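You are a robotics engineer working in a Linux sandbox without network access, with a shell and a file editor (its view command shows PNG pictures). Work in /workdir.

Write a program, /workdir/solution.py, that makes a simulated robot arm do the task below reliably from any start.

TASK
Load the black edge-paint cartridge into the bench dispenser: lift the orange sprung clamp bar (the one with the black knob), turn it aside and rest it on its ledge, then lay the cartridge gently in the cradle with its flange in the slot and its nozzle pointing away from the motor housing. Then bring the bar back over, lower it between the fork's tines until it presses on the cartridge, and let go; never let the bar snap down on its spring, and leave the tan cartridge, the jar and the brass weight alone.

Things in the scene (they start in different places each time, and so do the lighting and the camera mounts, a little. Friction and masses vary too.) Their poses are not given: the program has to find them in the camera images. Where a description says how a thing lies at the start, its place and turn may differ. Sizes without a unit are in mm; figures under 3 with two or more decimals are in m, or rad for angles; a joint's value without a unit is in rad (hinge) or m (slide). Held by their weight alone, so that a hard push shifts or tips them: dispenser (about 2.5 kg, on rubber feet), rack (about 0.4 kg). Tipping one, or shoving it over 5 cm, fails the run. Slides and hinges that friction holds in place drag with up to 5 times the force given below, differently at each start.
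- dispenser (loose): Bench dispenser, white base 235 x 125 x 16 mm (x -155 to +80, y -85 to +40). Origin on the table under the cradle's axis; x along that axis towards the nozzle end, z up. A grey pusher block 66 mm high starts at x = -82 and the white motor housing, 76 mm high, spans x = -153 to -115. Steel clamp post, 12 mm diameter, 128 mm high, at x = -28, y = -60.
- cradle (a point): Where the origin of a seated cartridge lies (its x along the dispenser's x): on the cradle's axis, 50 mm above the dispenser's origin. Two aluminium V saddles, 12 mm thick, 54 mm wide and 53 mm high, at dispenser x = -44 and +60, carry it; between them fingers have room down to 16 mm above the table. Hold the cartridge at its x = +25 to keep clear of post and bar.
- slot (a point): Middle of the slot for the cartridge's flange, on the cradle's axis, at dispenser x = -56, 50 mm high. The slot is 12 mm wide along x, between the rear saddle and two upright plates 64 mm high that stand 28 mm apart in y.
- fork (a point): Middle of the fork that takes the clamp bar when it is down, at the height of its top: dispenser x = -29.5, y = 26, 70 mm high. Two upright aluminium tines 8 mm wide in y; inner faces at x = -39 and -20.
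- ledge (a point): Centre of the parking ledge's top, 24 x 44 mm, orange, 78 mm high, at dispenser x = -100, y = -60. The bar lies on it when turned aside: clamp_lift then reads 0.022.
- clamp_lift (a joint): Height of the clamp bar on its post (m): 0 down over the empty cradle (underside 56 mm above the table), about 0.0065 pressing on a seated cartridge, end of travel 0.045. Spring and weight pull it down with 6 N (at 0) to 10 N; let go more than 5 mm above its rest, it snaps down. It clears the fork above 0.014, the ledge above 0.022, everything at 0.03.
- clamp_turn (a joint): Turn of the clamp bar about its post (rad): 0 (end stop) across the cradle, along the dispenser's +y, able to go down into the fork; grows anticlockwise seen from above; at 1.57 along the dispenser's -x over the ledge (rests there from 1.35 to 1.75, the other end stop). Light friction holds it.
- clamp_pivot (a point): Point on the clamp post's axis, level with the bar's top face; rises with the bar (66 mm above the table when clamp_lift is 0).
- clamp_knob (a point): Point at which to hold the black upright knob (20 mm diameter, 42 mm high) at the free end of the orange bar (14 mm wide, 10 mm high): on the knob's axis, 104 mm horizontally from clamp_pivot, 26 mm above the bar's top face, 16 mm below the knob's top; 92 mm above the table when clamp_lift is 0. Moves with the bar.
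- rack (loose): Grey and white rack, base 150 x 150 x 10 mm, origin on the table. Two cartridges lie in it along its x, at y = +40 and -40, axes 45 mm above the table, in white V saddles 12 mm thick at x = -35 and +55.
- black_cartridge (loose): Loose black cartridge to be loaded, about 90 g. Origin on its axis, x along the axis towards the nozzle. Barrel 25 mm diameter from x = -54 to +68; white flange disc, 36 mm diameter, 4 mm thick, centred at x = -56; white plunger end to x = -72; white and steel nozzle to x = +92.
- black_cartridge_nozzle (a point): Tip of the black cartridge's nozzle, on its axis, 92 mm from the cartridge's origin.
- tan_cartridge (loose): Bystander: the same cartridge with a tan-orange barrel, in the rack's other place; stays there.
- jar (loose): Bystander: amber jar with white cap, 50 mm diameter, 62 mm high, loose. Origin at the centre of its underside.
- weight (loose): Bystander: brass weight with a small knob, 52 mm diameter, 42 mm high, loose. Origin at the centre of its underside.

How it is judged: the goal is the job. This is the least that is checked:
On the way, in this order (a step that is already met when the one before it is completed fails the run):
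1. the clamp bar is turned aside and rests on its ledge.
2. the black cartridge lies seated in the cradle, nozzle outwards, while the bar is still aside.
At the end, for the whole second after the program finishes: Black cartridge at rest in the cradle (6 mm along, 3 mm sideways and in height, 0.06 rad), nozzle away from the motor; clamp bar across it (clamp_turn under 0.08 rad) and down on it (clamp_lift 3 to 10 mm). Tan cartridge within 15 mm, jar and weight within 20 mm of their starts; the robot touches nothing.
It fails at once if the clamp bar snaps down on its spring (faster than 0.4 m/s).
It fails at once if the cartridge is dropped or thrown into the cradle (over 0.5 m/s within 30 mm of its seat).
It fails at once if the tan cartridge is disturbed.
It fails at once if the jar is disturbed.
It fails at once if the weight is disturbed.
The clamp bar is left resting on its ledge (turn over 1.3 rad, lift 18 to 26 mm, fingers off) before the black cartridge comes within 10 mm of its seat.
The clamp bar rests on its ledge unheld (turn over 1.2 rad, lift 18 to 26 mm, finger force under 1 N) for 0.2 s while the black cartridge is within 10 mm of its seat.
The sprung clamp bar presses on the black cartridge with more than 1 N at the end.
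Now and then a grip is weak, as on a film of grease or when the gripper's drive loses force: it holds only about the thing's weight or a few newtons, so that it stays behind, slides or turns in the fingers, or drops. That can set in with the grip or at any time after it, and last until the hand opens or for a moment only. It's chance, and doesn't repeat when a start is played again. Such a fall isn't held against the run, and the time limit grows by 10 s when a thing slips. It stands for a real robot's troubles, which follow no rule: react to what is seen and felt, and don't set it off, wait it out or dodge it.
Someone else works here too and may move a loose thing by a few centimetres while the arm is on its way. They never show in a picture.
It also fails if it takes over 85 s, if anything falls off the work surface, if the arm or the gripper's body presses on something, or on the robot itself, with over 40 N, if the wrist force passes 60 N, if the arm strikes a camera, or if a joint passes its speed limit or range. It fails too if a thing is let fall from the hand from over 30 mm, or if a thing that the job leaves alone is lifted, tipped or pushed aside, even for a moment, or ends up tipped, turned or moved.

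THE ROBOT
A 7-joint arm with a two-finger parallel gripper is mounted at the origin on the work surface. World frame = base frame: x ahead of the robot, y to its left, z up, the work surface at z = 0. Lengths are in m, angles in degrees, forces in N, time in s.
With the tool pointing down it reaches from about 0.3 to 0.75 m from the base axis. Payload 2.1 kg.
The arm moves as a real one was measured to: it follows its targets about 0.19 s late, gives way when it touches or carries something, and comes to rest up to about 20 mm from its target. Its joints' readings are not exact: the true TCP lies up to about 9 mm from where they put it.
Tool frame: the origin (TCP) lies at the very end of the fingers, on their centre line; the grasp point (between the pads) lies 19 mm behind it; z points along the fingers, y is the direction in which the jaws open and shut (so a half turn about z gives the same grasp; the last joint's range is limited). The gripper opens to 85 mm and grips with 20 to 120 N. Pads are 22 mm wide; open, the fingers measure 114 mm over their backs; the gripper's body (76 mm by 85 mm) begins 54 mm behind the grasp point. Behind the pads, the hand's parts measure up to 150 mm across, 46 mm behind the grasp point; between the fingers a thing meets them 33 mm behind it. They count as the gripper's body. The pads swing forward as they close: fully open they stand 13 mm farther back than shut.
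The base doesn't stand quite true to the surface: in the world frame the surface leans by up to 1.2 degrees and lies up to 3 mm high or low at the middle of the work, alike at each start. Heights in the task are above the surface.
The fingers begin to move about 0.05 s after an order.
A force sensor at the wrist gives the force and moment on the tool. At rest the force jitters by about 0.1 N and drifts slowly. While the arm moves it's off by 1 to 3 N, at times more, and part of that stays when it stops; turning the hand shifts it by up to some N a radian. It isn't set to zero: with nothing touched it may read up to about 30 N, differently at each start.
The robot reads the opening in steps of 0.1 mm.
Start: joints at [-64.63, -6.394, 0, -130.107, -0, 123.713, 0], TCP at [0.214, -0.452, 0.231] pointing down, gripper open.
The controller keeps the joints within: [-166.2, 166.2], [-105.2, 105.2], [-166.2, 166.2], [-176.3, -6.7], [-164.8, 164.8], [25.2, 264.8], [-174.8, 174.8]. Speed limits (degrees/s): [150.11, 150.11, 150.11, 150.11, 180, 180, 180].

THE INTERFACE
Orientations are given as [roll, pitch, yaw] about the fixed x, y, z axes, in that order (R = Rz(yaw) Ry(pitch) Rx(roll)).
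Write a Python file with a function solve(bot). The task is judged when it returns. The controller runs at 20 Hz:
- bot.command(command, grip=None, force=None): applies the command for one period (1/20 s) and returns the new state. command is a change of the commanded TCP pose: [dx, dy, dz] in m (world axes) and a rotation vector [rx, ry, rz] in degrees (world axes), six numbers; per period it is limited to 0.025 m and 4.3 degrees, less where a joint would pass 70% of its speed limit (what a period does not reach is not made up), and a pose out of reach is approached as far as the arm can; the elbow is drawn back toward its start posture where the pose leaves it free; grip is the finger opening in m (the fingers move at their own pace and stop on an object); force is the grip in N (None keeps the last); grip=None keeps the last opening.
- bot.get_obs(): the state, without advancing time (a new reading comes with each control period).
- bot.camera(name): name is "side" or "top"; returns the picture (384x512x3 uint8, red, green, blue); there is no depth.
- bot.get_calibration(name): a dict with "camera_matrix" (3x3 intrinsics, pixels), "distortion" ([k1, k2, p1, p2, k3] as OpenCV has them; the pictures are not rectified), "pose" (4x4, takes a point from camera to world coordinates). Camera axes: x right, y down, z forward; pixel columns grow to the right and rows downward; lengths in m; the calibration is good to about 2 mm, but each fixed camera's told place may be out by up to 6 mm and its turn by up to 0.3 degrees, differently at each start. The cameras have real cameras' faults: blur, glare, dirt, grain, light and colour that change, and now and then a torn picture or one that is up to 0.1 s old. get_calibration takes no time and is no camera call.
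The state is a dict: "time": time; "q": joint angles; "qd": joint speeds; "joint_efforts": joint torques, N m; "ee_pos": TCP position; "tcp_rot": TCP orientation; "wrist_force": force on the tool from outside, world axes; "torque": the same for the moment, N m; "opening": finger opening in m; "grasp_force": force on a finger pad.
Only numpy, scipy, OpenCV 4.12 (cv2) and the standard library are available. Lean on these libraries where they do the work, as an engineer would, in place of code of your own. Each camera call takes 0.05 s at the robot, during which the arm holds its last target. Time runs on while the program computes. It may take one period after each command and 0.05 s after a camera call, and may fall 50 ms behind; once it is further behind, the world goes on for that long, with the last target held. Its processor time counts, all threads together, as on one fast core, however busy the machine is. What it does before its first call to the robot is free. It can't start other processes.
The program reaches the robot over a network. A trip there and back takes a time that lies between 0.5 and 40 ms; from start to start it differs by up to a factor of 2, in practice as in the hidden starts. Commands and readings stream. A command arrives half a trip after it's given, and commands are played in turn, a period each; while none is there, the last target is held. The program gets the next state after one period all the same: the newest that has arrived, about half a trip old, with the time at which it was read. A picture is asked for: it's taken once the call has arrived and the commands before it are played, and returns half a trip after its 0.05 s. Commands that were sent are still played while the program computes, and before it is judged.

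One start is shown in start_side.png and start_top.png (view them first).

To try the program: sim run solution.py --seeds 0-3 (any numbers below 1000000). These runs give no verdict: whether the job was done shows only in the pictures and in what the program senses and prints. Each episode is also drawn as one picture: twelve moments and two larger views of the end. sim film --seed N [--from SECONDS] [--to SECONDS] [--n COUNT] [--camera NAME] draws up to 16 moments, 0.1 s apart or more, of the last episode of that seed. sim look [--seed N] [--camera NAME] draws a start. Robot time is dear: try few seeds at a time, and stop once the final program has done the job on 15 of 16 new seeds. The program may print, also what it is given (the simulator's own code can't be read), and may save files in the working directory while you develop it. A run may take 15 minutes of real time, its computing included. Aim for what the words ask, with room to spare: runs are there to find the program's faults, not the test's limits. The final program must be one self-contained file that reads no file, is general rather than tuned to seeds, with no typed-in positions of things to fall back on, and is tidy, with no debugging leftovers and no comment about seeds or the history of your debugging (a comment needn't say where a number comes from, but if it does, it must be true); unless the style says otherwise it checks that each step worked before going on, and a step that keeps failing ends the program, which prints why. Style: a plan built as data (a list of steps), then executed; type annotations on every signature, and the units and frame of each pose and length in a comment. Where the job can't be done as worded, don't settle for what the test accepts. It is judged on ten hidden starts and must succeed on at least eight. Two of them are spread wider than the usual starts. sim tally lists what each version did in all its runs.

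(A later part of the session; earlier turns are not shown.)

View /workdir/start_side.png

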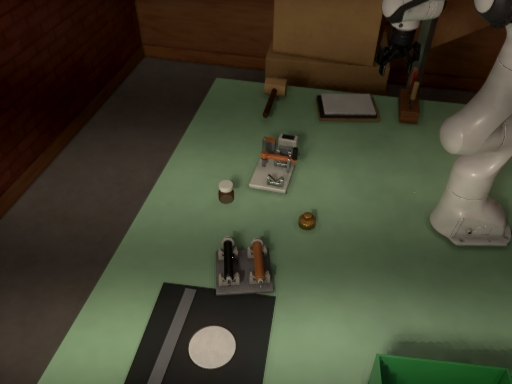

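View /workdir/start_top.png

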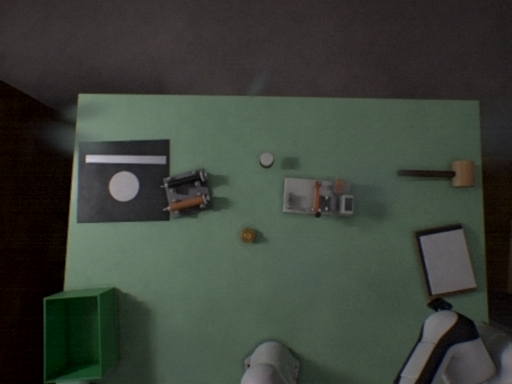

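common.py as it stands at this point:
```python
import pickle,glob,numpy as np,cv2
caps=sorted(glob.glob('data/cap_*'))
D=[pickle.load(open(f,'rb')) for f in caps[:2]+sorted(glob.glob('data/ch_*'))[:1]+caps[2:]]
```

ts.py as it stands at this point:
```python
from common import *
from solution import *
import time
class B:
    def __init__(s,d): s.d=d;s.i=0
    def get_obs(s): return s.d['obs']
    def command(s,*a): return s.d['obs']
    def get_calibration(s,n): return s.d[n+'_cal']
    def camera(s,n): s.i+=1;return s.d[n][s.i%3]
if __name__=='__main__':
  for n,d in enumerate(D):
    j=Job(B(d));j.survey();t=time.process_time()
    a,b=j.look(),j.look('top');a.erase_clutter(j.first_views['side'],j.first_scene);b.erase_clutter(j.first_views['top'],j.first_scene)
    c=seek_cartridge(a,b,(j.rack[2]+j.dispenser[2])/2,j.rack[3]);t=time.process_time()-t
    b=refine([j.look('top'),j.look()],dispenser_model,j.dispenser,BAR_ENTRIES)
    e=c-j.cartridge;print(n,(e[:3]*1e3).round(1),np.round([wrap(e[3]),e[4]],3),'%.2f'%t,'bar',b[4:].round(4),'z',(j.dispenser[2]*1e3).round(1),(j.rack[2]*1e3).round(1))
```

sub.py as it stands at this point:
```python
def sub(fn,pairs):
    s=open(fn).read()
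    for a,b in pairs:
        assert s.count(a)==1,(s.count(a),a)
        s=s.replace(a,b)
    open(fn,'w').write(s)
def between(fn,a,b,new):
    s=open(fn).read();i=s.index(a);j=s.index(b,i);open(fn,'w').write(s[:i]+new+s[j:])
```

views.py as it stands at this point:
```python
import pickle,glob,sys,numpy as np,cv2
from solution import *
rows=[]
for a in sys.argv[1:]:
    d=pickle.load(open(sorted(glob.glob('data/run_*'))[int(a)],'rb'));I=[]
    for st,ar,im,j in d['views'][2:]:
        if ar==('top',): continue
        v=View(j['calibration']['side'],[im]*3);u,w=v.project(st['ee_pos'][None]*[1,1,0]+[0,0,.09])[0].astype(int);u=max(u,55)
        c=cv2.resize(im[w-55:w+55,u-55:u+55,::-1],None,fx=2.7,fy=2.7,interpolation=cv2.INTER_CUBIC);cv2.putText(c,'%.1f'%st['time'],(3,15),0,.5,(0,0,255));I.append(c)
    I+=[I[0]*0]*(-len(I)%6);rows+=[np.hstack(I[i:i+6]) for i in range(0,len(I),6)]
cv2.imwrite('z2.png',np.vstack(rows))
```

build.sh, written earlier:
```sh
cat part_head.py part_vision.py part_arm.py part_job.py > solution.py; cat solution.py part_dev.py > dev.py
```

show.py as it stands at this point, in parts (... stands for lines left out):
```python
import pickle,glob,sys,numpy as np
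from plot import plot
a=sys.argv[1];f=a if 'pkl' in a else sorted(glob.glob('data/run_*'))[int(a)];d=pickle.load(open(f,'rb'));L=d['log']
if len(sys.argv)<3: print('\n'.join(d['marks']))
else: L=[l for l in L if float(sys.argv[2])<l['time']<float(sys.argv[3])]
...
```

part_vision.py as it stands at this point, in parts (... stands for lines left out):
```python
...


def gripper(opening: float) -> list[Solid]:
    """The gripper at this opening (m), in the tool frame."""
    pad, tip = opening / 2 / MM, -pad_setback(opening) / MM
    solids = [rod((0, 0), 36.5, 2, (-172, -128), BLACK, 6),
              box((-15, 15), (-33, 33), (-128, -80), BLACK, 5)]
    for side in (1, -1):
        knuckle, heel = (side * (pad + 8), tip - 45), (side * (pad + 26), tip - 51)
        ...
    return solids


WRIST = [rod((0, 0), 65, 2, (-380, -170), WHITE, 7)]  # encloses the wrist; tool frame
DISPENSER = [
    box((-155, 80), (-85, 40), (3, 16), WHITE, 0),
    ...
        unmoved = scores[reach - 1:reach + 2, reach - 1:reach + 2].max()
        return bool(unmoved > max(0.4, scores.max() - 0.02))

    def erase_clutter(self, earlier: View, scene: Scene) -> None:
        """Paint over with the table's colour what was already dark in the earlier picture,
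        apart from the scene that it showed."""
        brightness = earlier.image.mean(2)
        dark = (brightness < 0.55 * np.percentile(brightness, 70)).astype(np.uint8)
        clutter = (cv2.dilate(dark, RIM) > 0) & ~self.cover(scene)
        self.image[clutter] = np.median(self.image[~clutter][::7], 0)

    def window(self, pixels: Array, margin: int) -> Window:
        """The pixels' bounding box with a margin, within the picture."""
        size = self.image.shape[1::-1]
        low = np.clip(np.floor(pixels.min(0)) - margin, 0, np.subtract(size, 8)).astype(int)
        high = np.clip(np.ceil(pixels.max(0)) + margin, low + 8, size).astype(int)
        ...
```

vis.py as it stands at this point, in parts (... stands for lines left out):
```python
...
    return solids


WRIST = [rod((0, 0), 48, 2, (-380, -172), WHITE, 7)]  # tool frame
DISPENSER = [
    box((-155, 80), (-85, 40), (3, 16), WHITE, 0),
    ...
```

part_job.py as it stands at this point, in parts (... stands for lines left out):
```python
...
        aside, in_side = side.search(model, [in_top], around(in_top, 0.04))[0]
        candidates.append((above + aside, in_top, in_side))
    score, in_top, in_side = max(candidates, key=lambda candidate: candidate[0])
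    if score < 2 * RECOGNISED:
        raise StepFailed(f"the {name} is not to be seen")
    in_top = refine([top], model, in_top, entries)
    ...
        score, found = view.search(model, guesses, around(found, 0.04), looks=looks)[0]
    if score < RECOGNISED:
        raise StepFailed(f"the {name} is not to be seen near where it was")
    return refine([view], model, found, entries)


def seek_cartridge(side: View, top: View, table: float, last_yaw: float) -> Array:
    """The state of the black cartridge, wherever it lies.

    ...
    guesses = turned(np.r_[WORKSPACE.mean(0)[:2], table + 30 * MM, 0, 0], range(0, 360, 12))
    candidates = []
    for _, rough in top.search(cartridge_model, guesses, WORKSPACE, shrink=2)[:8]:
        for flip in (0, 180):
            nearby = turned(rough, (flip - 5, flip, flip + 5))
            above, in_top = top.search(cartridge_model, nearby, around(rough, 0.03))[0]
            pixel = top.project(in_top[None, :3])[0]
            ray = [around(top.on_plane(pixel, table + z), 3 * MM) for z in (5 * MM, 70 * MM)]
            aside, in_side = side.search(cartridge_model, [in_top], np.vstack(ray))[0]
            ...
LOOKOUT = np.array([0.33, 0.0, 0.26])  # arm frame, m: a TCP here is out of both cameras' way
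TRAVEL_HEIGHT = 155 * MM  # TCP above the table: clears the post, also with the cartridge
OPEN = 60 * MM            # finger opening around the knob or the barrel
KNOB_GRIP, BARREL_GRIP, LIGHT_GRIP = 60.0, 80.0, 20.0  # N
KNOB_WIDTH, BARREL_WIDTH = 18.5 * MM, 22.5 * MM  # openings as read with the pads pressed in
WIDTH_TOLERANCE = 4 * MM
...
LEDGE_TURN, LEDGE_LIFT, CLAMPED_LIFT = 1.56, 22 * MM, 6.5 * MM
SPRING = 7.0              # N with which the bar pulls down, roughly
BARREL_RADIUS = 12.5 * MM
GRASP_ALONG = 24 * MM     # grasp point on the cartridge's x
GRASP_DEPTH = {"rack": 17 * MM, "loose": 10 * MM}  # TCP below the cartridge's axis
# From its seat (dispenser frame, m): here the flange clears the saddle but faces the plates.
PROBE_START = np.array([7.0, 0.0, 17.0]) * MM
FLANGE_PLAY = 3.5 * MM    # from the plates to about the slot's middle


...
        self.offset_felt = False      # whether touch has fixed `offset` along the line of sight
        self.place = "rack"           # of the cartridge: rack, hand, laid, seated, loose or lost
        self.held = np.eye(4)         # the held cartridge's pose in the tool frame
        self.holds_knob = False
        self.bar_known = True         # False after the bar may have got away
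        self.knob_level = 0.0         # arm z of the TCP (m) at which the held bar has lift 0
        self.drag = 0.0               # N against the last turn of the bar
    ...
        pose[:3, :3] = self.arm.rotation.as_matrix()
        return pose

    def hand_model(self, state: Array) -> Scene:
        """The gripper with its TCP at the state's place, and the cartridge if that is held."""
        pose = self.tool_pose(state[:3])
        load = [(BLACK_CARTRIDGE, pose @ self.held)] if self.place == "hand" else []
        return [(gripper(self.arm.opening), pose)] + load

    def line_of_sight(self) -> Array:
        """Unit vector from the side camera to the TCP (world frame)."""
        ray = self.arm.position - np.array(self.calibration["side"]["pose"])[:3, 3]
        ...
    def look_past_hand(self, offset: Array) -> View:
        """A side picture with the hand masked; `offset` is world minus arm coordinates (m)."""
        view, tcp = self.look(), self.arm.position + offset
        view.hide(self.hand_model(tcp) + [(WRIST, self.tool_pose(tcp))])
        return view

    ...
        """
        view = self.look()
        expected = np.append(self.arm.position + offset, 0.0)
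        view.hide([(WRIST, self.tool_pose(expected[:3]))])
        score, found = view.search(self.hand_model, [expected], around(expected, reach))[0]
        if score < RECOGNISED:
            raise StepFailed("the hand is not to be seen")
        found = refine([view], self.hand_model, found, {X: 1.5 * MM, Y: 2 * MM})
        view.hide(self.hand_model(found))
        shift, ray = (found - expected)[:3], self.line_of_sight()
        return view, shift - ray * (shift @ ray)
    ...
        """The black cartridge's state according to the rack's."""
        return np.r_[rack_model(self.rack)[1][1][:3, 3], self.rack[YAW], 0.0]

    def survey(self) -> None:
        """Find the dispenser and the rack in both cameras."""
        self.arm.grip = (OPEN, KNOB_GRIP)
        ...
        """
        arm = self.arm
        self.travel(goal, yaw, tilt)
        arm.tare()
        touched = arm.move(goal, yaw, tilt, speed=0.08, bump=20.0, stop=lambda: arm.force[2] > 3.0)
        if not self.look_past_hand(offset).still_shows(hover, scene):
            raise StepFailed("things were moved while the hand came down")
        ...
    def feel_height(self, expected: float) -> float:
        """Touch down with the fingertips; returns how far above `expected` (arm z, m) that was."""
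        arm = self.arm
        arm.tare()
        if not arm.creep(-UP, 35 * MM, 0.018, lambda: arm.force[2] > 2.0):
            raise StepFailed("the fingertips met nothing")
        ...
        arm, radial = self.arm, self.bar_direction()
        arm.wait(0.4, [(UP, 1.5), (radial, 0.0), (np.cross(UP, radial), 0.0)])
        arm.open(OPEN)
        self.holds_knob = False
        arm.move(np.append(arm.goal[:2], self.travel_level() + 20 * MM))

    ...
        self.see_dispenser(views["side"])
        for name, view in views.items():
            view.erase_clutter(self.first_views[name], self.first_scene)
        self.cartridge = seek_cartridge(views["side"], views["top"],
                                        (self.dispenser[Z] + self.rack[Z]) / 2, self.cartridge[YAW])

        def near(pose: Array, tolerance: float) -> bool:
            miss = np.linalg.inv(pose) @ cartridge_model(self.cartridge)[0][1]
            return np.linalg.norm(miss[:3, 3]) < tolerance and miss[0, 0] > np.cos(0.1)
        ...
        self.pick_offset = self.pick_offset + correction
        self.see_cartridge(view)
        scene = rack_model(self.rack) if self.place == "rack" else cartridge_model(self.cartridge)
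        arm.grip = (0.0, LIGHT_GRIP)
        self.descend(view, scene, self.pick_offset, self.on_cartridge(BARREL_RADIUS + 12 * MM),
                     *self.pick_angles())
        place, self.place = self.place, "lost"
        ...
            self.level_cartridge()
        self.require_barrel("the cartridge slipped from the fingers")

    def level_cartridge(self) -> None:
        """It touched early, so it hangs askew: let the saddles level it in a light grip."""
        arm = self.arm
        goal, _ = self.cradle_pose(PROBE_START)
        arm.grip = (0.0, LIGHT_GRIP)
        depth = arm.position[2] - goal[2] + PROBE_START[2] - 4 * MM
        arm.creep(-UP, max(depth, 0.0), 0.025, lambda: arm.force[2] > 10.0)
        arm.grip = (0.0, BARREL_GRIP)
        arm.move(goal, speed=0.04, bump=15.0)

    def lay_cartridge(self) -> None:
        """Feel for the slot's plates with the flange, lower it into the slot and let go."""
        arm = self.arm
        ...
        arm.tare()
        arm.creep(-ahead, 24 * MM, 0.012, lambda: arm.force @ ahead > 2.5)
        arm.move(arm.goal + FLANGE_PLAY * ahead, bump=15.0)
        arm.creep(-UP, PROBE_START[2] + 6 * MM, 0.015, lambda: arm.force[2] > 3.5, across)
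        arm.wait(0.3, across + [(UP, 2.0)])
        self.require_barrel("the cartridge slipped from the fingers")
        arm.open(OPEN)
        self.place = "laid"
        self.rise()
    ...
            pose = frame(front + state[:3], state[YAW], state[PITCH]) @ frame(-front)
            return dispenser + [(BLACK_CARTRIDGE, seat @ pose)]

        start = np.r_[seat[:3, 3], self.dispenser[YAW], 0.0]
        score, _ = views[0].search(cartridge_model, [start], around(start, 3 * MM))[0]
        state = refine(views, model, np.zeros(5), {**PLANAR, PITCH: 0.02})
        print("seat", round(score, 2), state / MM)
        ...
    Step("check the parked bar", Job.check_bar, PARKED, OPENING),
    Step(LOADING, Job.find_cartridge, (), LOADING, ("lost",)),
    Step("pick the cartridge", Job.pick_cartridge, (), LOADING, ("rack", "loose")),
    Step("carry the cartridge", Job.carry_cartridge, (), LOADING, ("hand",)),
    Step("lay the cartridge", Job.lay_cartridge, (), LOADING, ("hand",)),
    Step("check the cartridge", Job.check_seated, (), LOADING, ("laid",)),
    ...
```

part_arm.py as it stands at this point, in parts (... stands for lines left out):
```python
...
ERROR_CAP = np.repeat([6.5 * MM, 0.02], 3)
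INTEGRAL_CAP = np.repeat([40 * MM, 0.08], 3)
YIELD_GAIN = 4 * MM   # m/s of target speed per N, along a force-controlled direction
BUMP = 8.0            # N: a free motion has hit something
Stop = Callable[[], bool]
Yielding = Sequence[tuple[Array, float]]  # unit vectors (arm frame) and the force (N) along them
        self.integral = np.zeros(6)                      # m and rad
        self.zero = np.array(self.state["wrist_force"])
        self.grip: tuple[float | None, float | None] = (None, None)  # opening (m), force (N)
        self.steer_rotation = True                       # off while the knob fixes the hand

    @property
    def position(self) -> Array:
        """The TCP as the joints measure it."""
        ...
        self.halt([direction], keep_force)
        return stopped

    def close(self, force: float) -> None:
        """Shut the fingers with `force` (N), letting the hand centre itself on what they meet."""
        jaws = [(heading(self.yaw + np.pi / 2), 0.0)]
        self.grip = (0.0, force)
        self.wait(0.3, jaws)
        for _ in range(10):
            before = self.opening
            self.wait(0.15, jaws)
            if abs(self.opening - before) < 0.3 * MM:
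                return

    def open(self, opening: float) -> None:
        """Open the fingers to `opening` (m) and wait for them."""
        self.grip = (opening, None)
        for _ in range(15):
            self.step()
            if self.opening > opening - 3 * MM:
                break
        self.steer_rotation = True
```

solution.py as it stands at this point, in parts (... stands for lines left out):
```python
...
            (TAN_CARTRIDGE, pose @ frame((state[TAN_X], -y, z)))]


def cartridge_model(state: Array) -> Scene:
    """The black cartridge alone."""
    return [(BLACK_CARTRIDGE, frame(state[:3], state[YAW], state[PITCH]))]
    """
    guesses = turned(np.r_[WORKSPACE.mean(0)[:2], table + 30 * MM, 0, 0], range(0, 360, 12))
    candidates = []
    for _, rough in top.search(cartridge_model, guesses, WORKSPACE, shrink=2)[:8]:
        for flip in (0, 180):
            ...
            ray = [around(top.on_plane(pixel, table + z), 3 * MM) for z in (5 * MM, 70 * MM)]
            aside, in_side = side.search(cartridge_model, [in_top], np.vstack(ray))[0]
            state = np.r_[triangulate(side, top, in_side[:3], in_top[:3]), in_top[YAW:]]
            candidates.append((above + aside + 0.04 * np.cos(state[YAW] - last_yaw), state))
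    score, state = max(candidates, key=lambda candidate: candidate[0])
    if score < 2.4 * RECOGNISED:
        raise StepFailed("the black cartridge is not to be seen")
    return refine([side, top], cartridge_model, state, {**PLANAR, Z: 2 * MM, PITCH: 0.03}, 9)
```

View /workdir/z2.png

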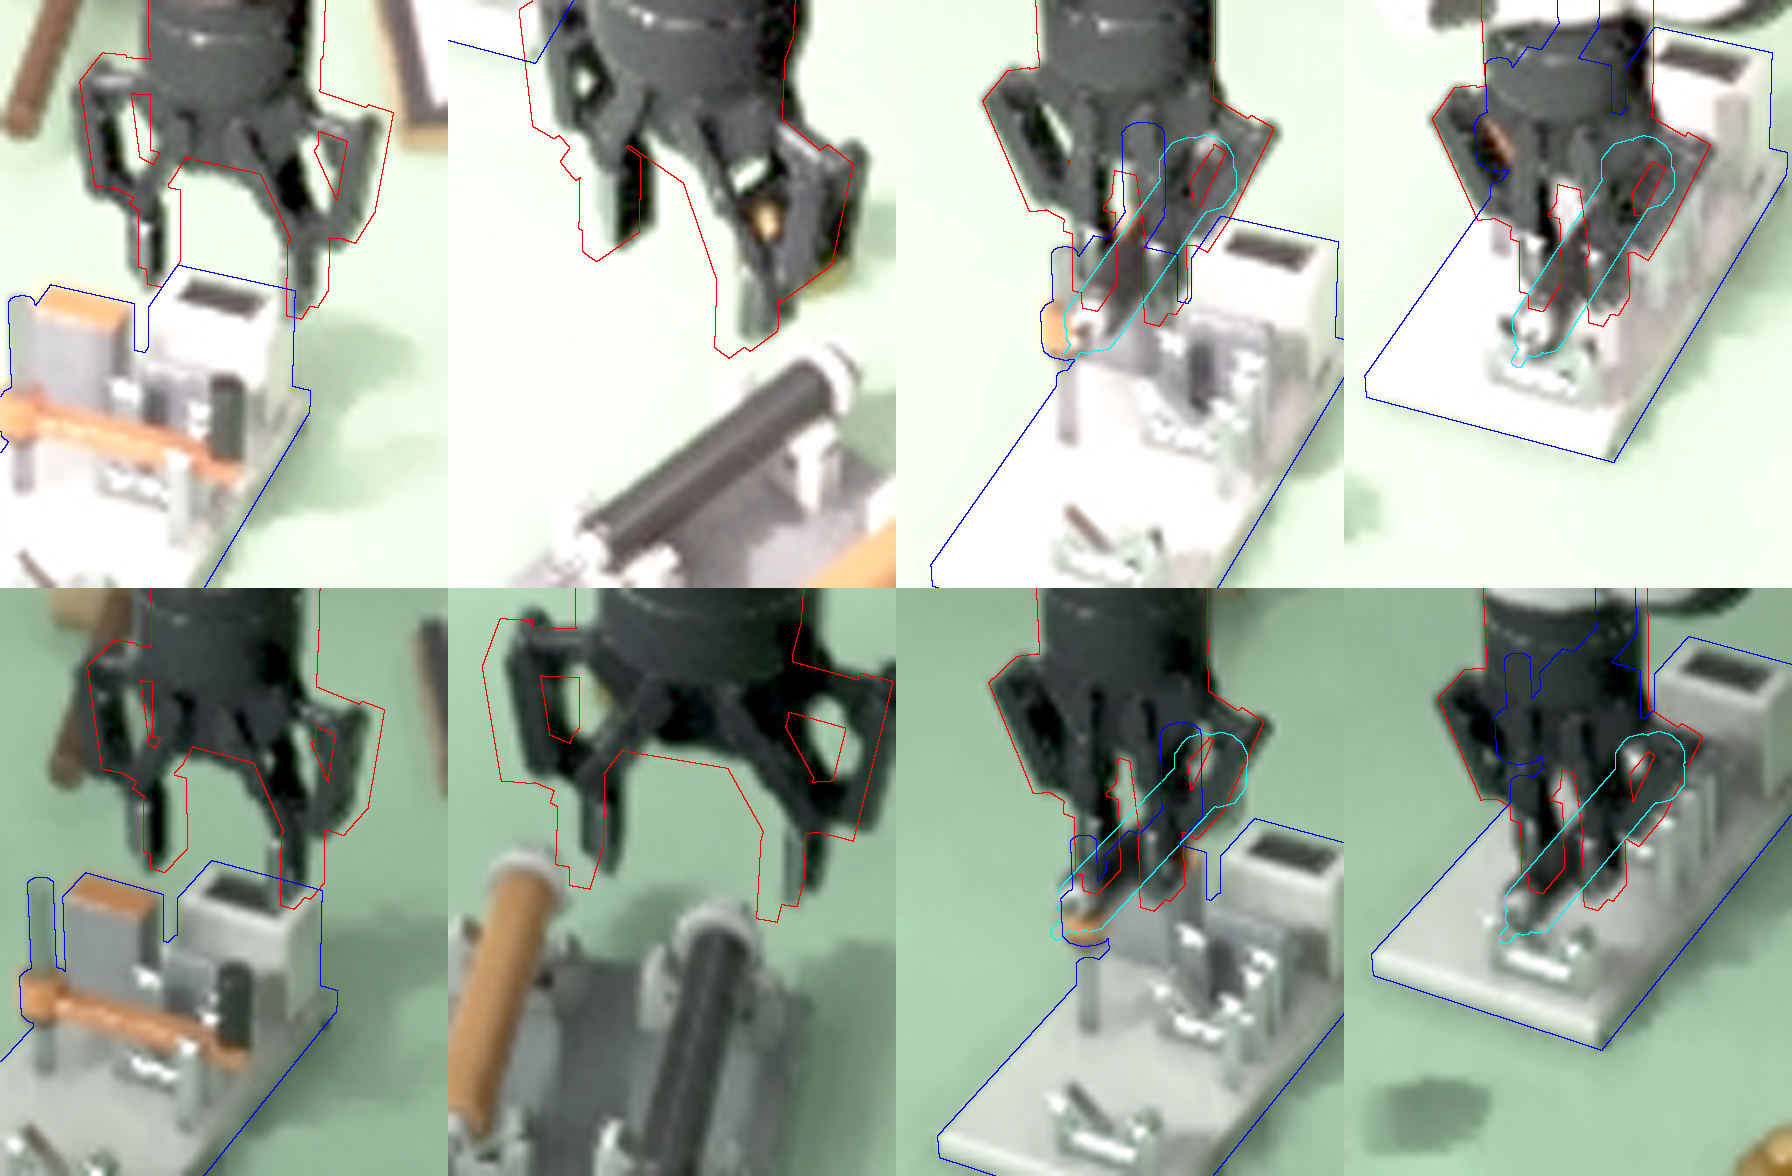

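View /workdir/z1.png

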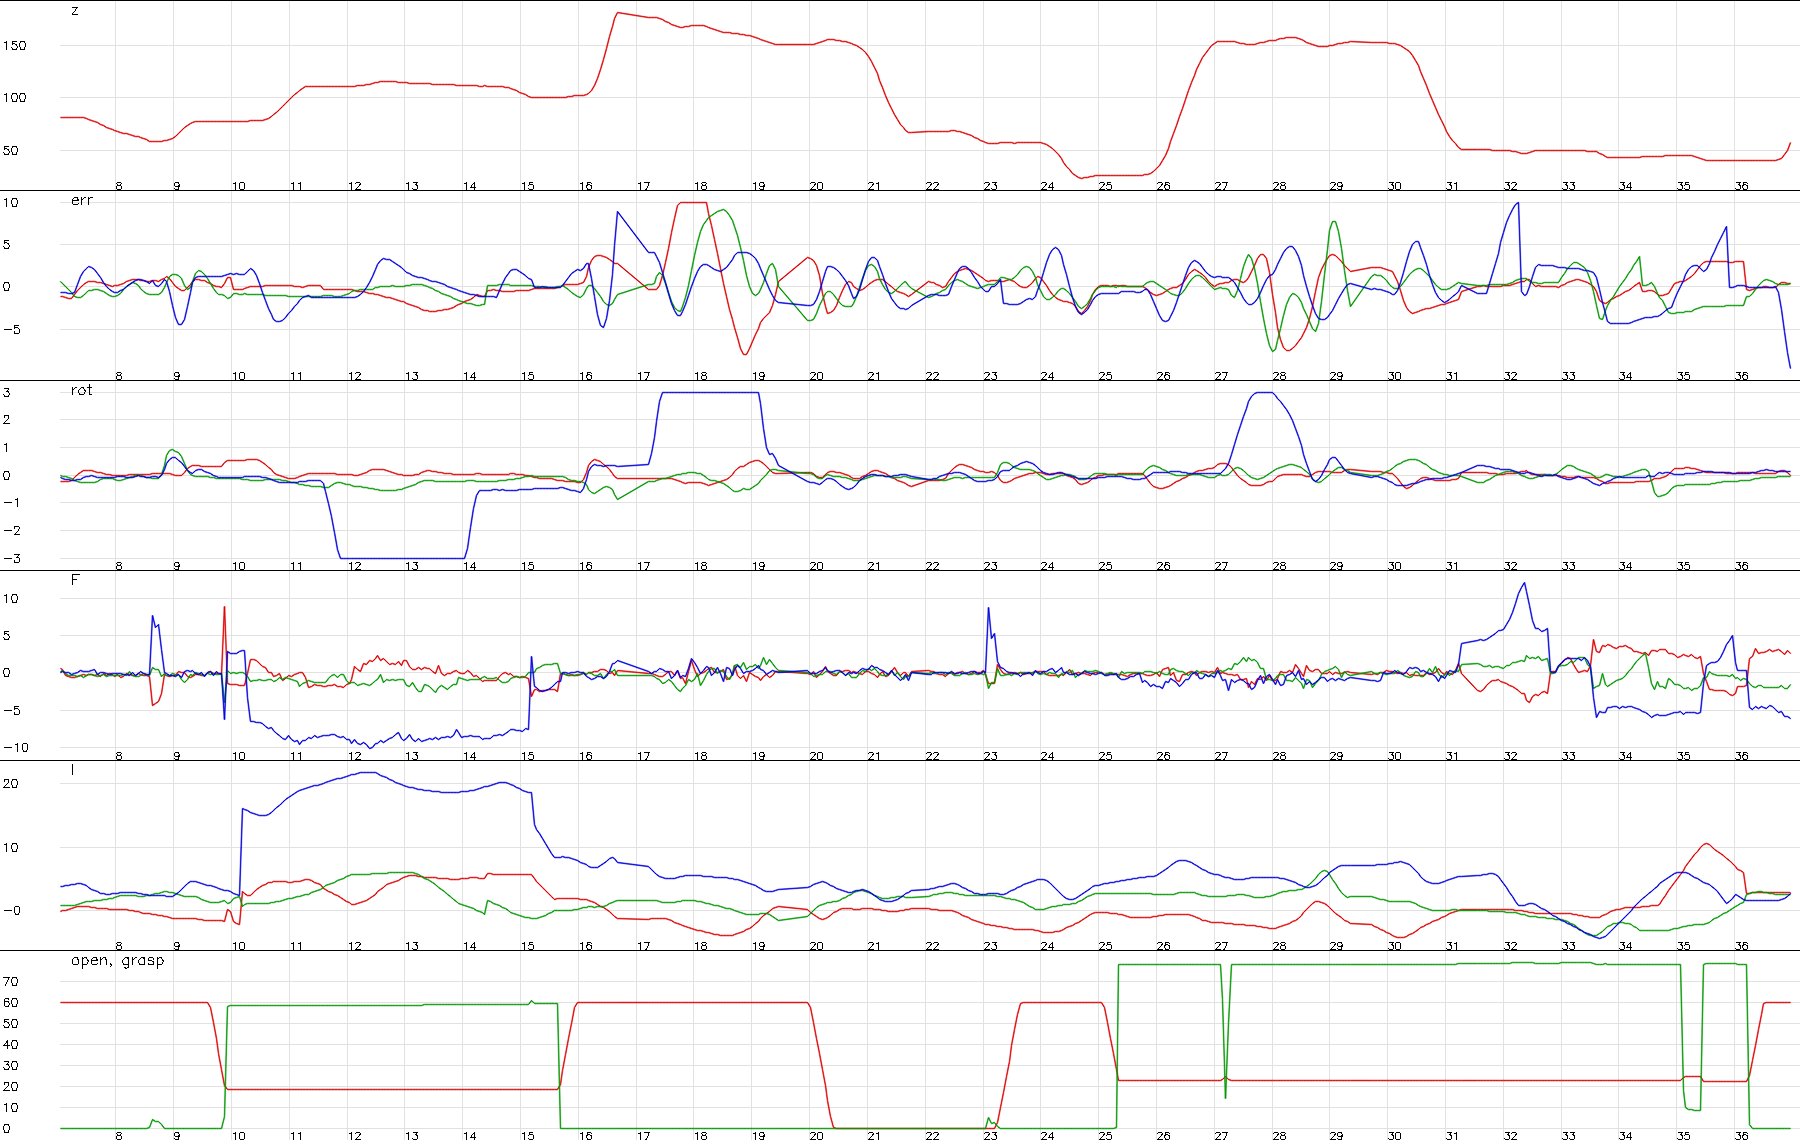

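```bash
cd /workdir; cat > dips.py <<'E'
import pickle,glob,numpy as np,sys
for f in sorted(glob.glob('data/run_*'))[int(sys.argv[1]):]:
    L=pickle.load(open(f,'rb'))['log'];g=np.array([l['grasp_force'] for l in L]);o=np.array([l['opening'] for l in L])
    print(f,[(round(L[i]['time'],2),round(g[i],1)) for i in range(3,len(L)-8) if g[i]<45 and .015<o[i]<.026 and o[i-3]<.026 and o[i-3]>.015 and o[i+5]<.026][:14])
E
python3 dips.py 0; cat > ts.py <<'E'
from common import *
import solution,inspect
src=open('solution.py').read().replace("    if score < 2.4 * RECOGNISED:","    DBG[:]=candidates\n    if 0:").replace("candidates.append((above + aside + 0.04 * np.cos(state[YAW] - last_yaw), state))","candidates.append((above + aside + 0.04 * np.cos(state[YAW] - last_yaw), np.r_[state,above,aside]))")
DBG=[];exec(src)
class B:
    def __init__(s,d): s.d=d;s.i=0
    def get_obs(s): return s.d['obs']
    def command(s,*a): return s.d['obs']
    def get_calibration(s,n): return s.d[n+'_cal']
    def camera(s,n): s.i+=1;return s.d[n][s.i%3]
for n,d in enumerate(D):
    j=Job(B(d));j.survey()
    a,b=j.look(),j.look('top');a.erase_clutter(j.first_views['side'],j.first_scene);b.erase_clutter(j.first_views['top'],j.first_scene)
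    globals()['cartridge_model']=lambda s:[(BLACK_CARTRIDGE, frame(s[:3], s[YAW], s[PITCH]))]
    c=seek_cartridge(a,b,(j.rack[2]+j.dispenser[2])/2,j.rack[3])
    near=[x for x in DBG if np.linalg.norm(x[1][:2]-j.cartridge[:2])<.03];far=[x for x in DBG if np.linalg.norm(x[1][:2]-j.cartridge[:2])>.03]
    m=lambda L:max(L,key=lambda x:x[0])[1][[0,1,5,6]].round(2) if L else None
    print(n,m(near),m(far),((c[:3]-j.cartridge[:3])*1e3).round(1),round(wrap(c[3]-j.cartridge[3]),2),'side only %.2f'%a.search(cartridge_model,[j.cartridge],around(j.cartridge,.01))[0][0])
E
OMP_NUM_THREADS=1 python3 ts.py
```

```text
data/run_1799215190.888.pkl []
data/run_1799215385.396.pkl []
data/run_1799215390.780.pkl []
data/run_1799215443.162.pkl []
data/run_1799215506.092.pkl []
data/run_1799215557.826.pkl []
data/run_1799216001.433.pkl []
data/run_1799216066.794.pkl [(27.2, np.float64(13.9)), (35.11, np.float64(17.8)), (35.16, np.float64(9.9)), (35.21, np.float64(8.9)), (35.26, np.float64(8.7)), (35.31, np.float64(8.6)), (35.36, np.float64(8.4)), (35.41, np.float64(8.3))]
0 None [0.58 0.45 0.6  0.49] [ 65.9 109.5 -54.8] 2.7 side only 0.86
1 None [ 0.62 -0.53  0.72  0.69] [ 114.6 -841.4  -69.4] -0.05 side only 0.67
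2 [0.52 0.34 0.67 0.78] [0.41 0.26 0.57 0.35] [-0.  -0.1 -0.3] -0.0 side only 0.79
3 [0.44 0.25 0.6  0.74] [ 0.51 -0.38  0.63  0.38] [ 1.  -5.6 -7.2] -0.0 side only 0.77
4 [0.61 0.24 0.64 0.73] [ 0.72 -0.56  0.71  0.54] [ 3.5 -4.7 -6.7] -0.05 side only 0.84
5 [0.42 0.25 0.68 0.77] [0.59 0.45 0.66 0.26] [-0.3 -3.4 -4.1] 0.01 side only 0.76
6 [0.58 0.17 0.66 0.83] [0.52 0.41 0.56 0.57] [0.2 0.5 0.5] 0.0 side only 0.84
7 [0.49 0.26 0.63 0.82] [ 0.25 -0.47  0.59  0.4 ] [ 0.9 -3.6 -5.9] 0.0 side only 0.86
8 [0.53 0.11 0.71 0.86] [0.52 0.38 0.57 0.58] [ 0.4 -5.  -5. ] 0.01 side only 0.86
9 [0.5  0.25 0.64 0.73] [ 0.54 -0.24  0.58  0.4 ] [ 0.9 -3.4 -2.4] -0.01 side only 0.78
10 [0.54 0.13 0.71 0.79] [0.52 0.48 0.63 0.51] [ 1.  -4.8 -4.7] 0.0 side only 0.83
11 [0.43 0.3  0.64 0.76] [ 0.46 -0.34  0.63  0.4 ] [ 0.3 -1.9 -3.4] -0.01 side only 0.82
12 [0.4  0.28 0.7  0.77] [0.53 0.4  0.63 0.5 ] [ 0.1 -1.4 -2.4] 0.0 side only 0.78
```

```bash
cd /workdir; python3 - <<'E'
from sub import *
between('part_vision.py',"    def erase_clutter(","    def window(self",'''    def erase_clutter(self, earlier: View, scene: Scene) -> None:
        """Make all that is as in the earlier picture look like the table, except the scene."""
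        left, top, right, bottom = self.window(self.outline(scene), 0)
        ground, before = (np.median(view.image[top:bottom, left:right], (0, 1))
                          for view in (self, earlier))
        change = self.image - earlier.image * (ground / before)
        new = np.abs(soften(change, 1.0)).max(2) > 0.22 * ground.mean()
        clutter = ~(cv2.dilate(new.astype(np.uint8), RIM).astype(bool) | self.cover(scene))
        self.image[clutter] = ground + change[clutter]

''')
sub('part_vision.py',[
('''"""The gripper at this opening (m), in the tool frame."""
    pad, tip = opening / 2 / MM, -pad_setback(opening) / MM''','''"""The gripper at this opening (m) as the pictures show it, in the tool frame."""
    pad, tip = opening / 2 / MM, -pad_setback(opening) / MM - 2'''),
("(-172, -128)","(-174, -130)"),("(-128, -80)","(-130, -82)"),("-102)","-104)"),("-108)","-110)"),("(-380, -170)","(-380, -172)")])
between('part_job.py',"def seek_cartridge(","        for flip in",'''def seek_cartridge(side: View, top: View, table: float, likely: list[Array],
                   last_yaw: float) -> Array:
    """The state of the black cartridge, wherever it lies.

    `table` is the table's world z (m); the `likely` states are always tried. Where the pictures
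    hardly tell the two ends apart, `last_yaw` (rad, world frame) decides.
    """
    guesses = turned(np.r_[WORKSPACE.mean(0)[:2], table + 30 * MM, 0, 0], range(0, 360, 12))
    found = top.search(cartridge_model, guesses, WORKSPACE, shrink=2)
    candidates = []
    for rough in likely + [state for _, state in found[:6]]:
''')
sub('part_job.py',[
("around(rough, 0.03))[0]\n            pixel","around(rough, 0.015))[0]\n            pixel"),
("2.4 * RECOGNISED","2 * RECOGNISED"),
("""        self.cartridge = seek_cartridge(views["side"], views["top"],
                                        (self.dispenser[Z] + self.rack[Z]) / 2, self.cartridge[YAW])
""","""        self.cartridge = seek_cartridge(
            views["side"], views["top"], (self.dispenser[Z] + self.rack[Z]) / 2,
            [self.racked_cartridge(), self.seated_cartridge()], self.cartridge[YAW])
"""),
("        start = np.r_[seat[:3, 3], self.dispenser[YAW], 0.0]\n","        start = self.seated_cartridge()\n"),
("    def survey(self)",'''    def seated_cartridge(self) -> Array:
        """The state that a seated cartridge has."""
        return np.r_[self.seat()[:3, 3], self.dispenser[YAW], 0.0]

    def survey(self)'''),
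("KNOB_GRIP, BARREL_GRIP, LIGHT_GRIP = 60.0, 80.0, 20.0  # N","KNOB_GRIP, BARREL_GRIP = 60.0, 80.0  # N"),
("arm.grip = (0.0, LIGHT_GRIP)\n        self.descend","arm.grip = (0.0, None)\n        self.descend"),
("GRASP_ALONG = 24 * MM ","GRASP_ALONG = 25 * MM "),
("FLANGE_PLAY =","FLANGE_ARM = 81 * MM      # from the grasp point to the flange\nON_SADDLE = 8 * MM        # how much higher than seated the flange rests on the rear saddle\nFLANGE_PLAY ="),
("""        view.hide([(WRIST, self.tool_pose(expected[:3]))])
        score, found = view.search(self.hand_model, [expected], around(expected, reach))[0]
""","""        fingers = gripper(self.arm.opening)

        def model(state: Array) -> Scene:
            return [(fingers, self.tool_pose(state[:3]))]

        view.hide(self.around_hand(expected[:3]))
        score, found = view.search(model, [expected], around(expected, reach))[0]
"""),
("refine([view], self.hand_model, found,","refine([view], model, found,"),
("view.hide(self.hand_model(found))","view.hide(model(found))"),
("view.hide(self.hand_model(tcp) + [(WRIST, self.tool_pose(tcp))])","view.hide([(gripper(self.arm.opening), self.tool_pose(tcp))] + self.around_hand(tcp))"),
("""        arm.tare()
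        arm.creep(-ahead, 24 * MM, 0.012, lambda: arm.force @ ahead > 2.5)""","""        arm.creep(-ahead, 24 * MM, 0.012, lambda: arm.force @ ahead > 3.0)"""),
("""        arm.creep(-UP, PROBE_START[2] + 6 * MM, 0.015, lambda: arm.force[2] > 3.5, across)
        arm.wait(0.3, across + [(UP, 2.0)])
        self.require_barrel("the cartridge slipped from the fingers")
""","""        arm.creep(-UP, PROBE_START[2] + 6 * MM, 0.015, lambda: arm.force[2] > 3.0, across)
        self.require_barrel("the cartridge slipped from the fingers")
        # In a light grip it can turn until it lies on both saddles.
        arm.loosen()
        arm.creep(-UP, np.clip(self.height_over_seat() + 2 * MM, 0, 20 * MM), 0.012,
                  lambda: arm.force[2] > 5.0, across)
"""),
])
between('part_job.py',"    def hand_model(","    def line_of_sight",'''    def around_hand(self, tcp: Array) -> Scene:
        """The wrist, and the room that a held cartridge may take up, for a TCP (world frame, m)."""
        pose = self.tool_pose(tcp)
        scene = [(WRIST, pose)]
        if self.place == "hand":
            grasp = GRASP_ALONG * heading(0.0)
            scene += [(BLACK_CARTRIDGE, pose @ self.held @ frame(grasp, 0, -droop) @ frame(-grasp))
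                      for droop in (0.0, 0.3)]
        return scene

''')
between('part_job.py',"    def level_cartridge(","    def lay_cartridge",'''    def height_over_seat(self) -> float:
        """How far the grasp point is above where it is with the cartridge seated (m)."""
        return self.arm.position[2] - self.cradle_pose(np.zeros(3))[0][2]

    def level_cartridge(self) -> None:
        """The cartridge touched early, so it has turned in the fingers, flange down: stand the
        flange on the rear saddle and, in a light grip, swing the grasp point down about it."""
        arm = self.arm
        droop = np.arcsin(np.clip((self.height_over_seat() - ON_SADDLE) / FLANGE_ARM, 0.0, 0.8))

        def on_arc(angle: float, above: float = 0.0) -> Array:
            shift = [10 * MM - FLANGE_ARM * (1 - np.cos(angle)), 0.0,
                     ON_SADDLE + FLANGE_ARM * np.sin(angle) + above]
            return self.cradle_pose(np.array(shift))[0]

        if droop > 0.3:
            arm.move(arm.goal + 15 * MM * UP)
            arm.move(on_arc(droop, 15 * MM), bump=15.0)
            arm.creep(-UP, 30 * MM, 0.02, lambda: arm.force[2] > 2.0)
        arm.loosen()
        for angle in np.linspace(droop, 0.0, 3 if droop > 0.3 else 2)[1:]:
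            if arm.move(on_arc(angle), speed=0.03, bump=25.0,
                        stop=lambda: np.linalg.norm(arm.force) > 12.0):
                break
        arm.grip = (0.0, BARREL_GRIP)
        arm.wait(0.2)
        arm.move(self.cradle_pose(PROBE_START)[0], speed=0.04, bump=15.0)
        arm.settle()

''')
between('part_arm.py',"    def close(","    def open(",'''    def close(self, force: float) -> None:
        """Shut the fingers with `force` (N), letting the hand centre itself on what they meet.

        If the grip comes out weak, open a little and try again.
        """
        jaws = [(heading(self.yaw + np.pi / 2), 0.0)]
        for _ in range(3):
            self.grip = (0.0, force)
            self.wait(0.3, jaws)
            for _ in range(10):
                before = self.opening
                self.wait(0.15, jaws)
                if abs(self.opening - before) < 0.3 * MM:
                    break
            if self.state["grasp_force"] > force / 2 or self.opening < 10 * MM:
                return
            self.open(self.opening + 20 * MM)

    def loosen(self) -> None:
        """Ease the grip to a light one; a lower force setting has no effect on shut fingers."""
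        opening = self.opening + 1.0 * MM
        for _ in range(15):
            if self.state["grasp_force"] < LIGHT_GRIP:
                return
            self.grip = (opening, None)
            self.step()
            opening += 0.2 * MM

''')
sub('part_arm.py',[("                break\n        self.steer_rotation = True\n","                return\n"),("BUMP = 8.0 ","LIGHT_GRIP = 22.0     # N: a held thing stays in the fingers, but a light touch turns it\nBUMP = 8.0 ")])
sub('part_job.py',[("        self.holds_knob = False\n        arm.move(","        self.holds_knob, arm.steer_rotation = False, True\n        arm.move(")])
sub('ts.py',[("2.4 * RECOGNISED","2 * RECOGNISED"),("/2,j.rack[3])","/2,[j.racked_cartridge(),j.seated_cartridge()],j.rack[3])")])
E
sh build.sh; OMP_NUM_THREADS=1 python3 ts.py
cat > mkinj.sh <<'E'
# usage: mkinj.sh step delay periods opening
sh build.sh; cat dev.py - > inj.py <<EOF
def inject(bot,J,note):
    S={'t':None,'n':$3};f=Arm.send
    for i,st in enumerate(PLAN):
        if st.name=='$1':
            def act(j,*a,st=st):
                if S['t'] is None: S['t']=j.arm.state['time']+$2
                st.action(j,*a)
            PLAN[i]=Step(st.name,act,st.arguments,st.back_to,st.if_cartridge)
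    def send(s,*a):
        g=s.grip
        if S['t'] and s.state['time']>S['t'] and S['n']>0: S['n']-=1;s.grip=($4,None);note('INJECT')
        f(s,*a);s.grip=g
    Arm.send=send
EOF
E
sh mkinj.sh "carry the cartridge" 0.3 2 0.0252; sim run inj.py --seeds 3; python3 show.py -1 | sed -n '/pick the/,/grip the parked/p'; python3 show.py -1 25 48; python3 views.py -1
```

View /workdir/z1.png

View /workdir/z2.png

```text
0 [0.51 0.34 0.51 0.84] [ 0.47 -0.29  0.57  0.41] [-0.2  0.6  0.2] -0.0 side only 0.86
1 [0.51 0.29 0.52 0.61] [ 0.55 -0.19  0.63  0.5 ] [ 1.5 -5.4 -7.4] -0.0 side only 0.68
2 [0.52 0.34 0.67 0.79] [0.47 0.28 0.49 0.2 ] [-0.1 -0.  -0.1] -0.0 side only 0.79
3 [0.44 0.24 0.59 0.77] [0.44 0.22 0.58 0.54] [ 0.9 -5.9 -7.1] 0.0 side only 0.77
4 [0.6  0.25 0.62 0.78] [ 0.52 -0.19  0.62  0.39] [ 2.  -2.6 -2.4] -0.02 side only 0.84
5 [0.42 0.25 0.68 0.77] [ 0.52 -0.26  0.45  0.41] [-0.3 -3.6 -4.3] 0.01 side only 0.76
6 [0.59 0.17 0.66 0.84] [ 0.55 -0.02  0.21  0.4 ] [0.1 0.3 0.3] 0.0 side only 0.84
7 [0.49 0.26 0.62 0.86] [ 0.47 -0.26  0.56  0.32] [ 0.9 -3.6 -5.6] 0.0 side only 0.86
8 [0.53 0.11 0.71 0.86] [ 0.57 -0.09  0.17  0.37] [ 0.4 -5.  -5.2] 0.01 side only 0.86
9 [0.5  0.25 0.68 0.7 ] [ 0.57 -0.09  0.12  0.48] [ 1.  -3.3 -2.2] -0.0 side only 0.79
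10 [0.55 0.13 0.71 0.82] [ 0.45 -0.25  0.16  0.58] [ 1.  -4.9 -4.9] 0.0 side only 0.83
11 [0.43 0.3  0.62 0.82] [0.39 0.27 0.56 0.5 ] [ 0.2 -1.7 -3.2] -0.01 side only 0.82
12 [0.4  0.28 0.7  0.77] [0.38 0.24 0.53 0.54] [ 0.  -1.5 -2. ] 0.0 side only 0.78
seed 3: ran (51.44 s, 2.64 s of it while the program computed)
  peaks (forces smoothed over 0.04 s; joint_speed as a share of its limit): {'wrist_N': 15.51, 'joint_speed': 0.53}; upsets: ['dispenser was moved 25 mm at 3.1 s']
  printed:
    seat 0.75 [  0.2   0.5   0.    2.7 -15. ]
    Done at 49.7 s: the cartridge is loaded and clamped.
    data/run_1799216408.322.pkl
seed 3 drawn, picture: /workdir/pics/film_23_3.png
1 run
 17.0 >> pick the cartridge
 19.4  offset [ 2.5  0.2 -3.4] corr [-2.1  0.8 -1.5]
 19.4  cart [585.8 171.   40.8] [47.6  0. ]
 22.3  creep True [207.9 -69.6  59.1] F [-2.2 -0.7  8.1]
 22.3  felt -0.8
 25.1  closed 22.7 [206.9 -69.   29.7] F [-0.1  0.3 -0.9] 78.23627471923828
 26.6 >> carry the cartridge
 26.9 INJECT
 27.0 INJECT
 28.8  offset [ 2.5  0.2 -3.4] corr [-1.   1.8 -2.5]
 30.5  TOUCHED
 32.4 >> lay the cartridge
 33.7  creep True [22.2 -0.7 48.6] F [-0.6  3.4  0.4] cart-seat [-2.7 -0.7 15.7]
 34.7  creep True [25.2  0.  47.6] F [-0.7 -0.6  3.1] cart-seat [ 0.3  0.  14.7]
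 35.7  creep True [25.3  0.  46.4] F [-0.1 -0.8  5.1] cart-seat [ 0.3  0.  13.5]
 37.0 >> check the cartridge
 39.2 >> grip the parked knob
```

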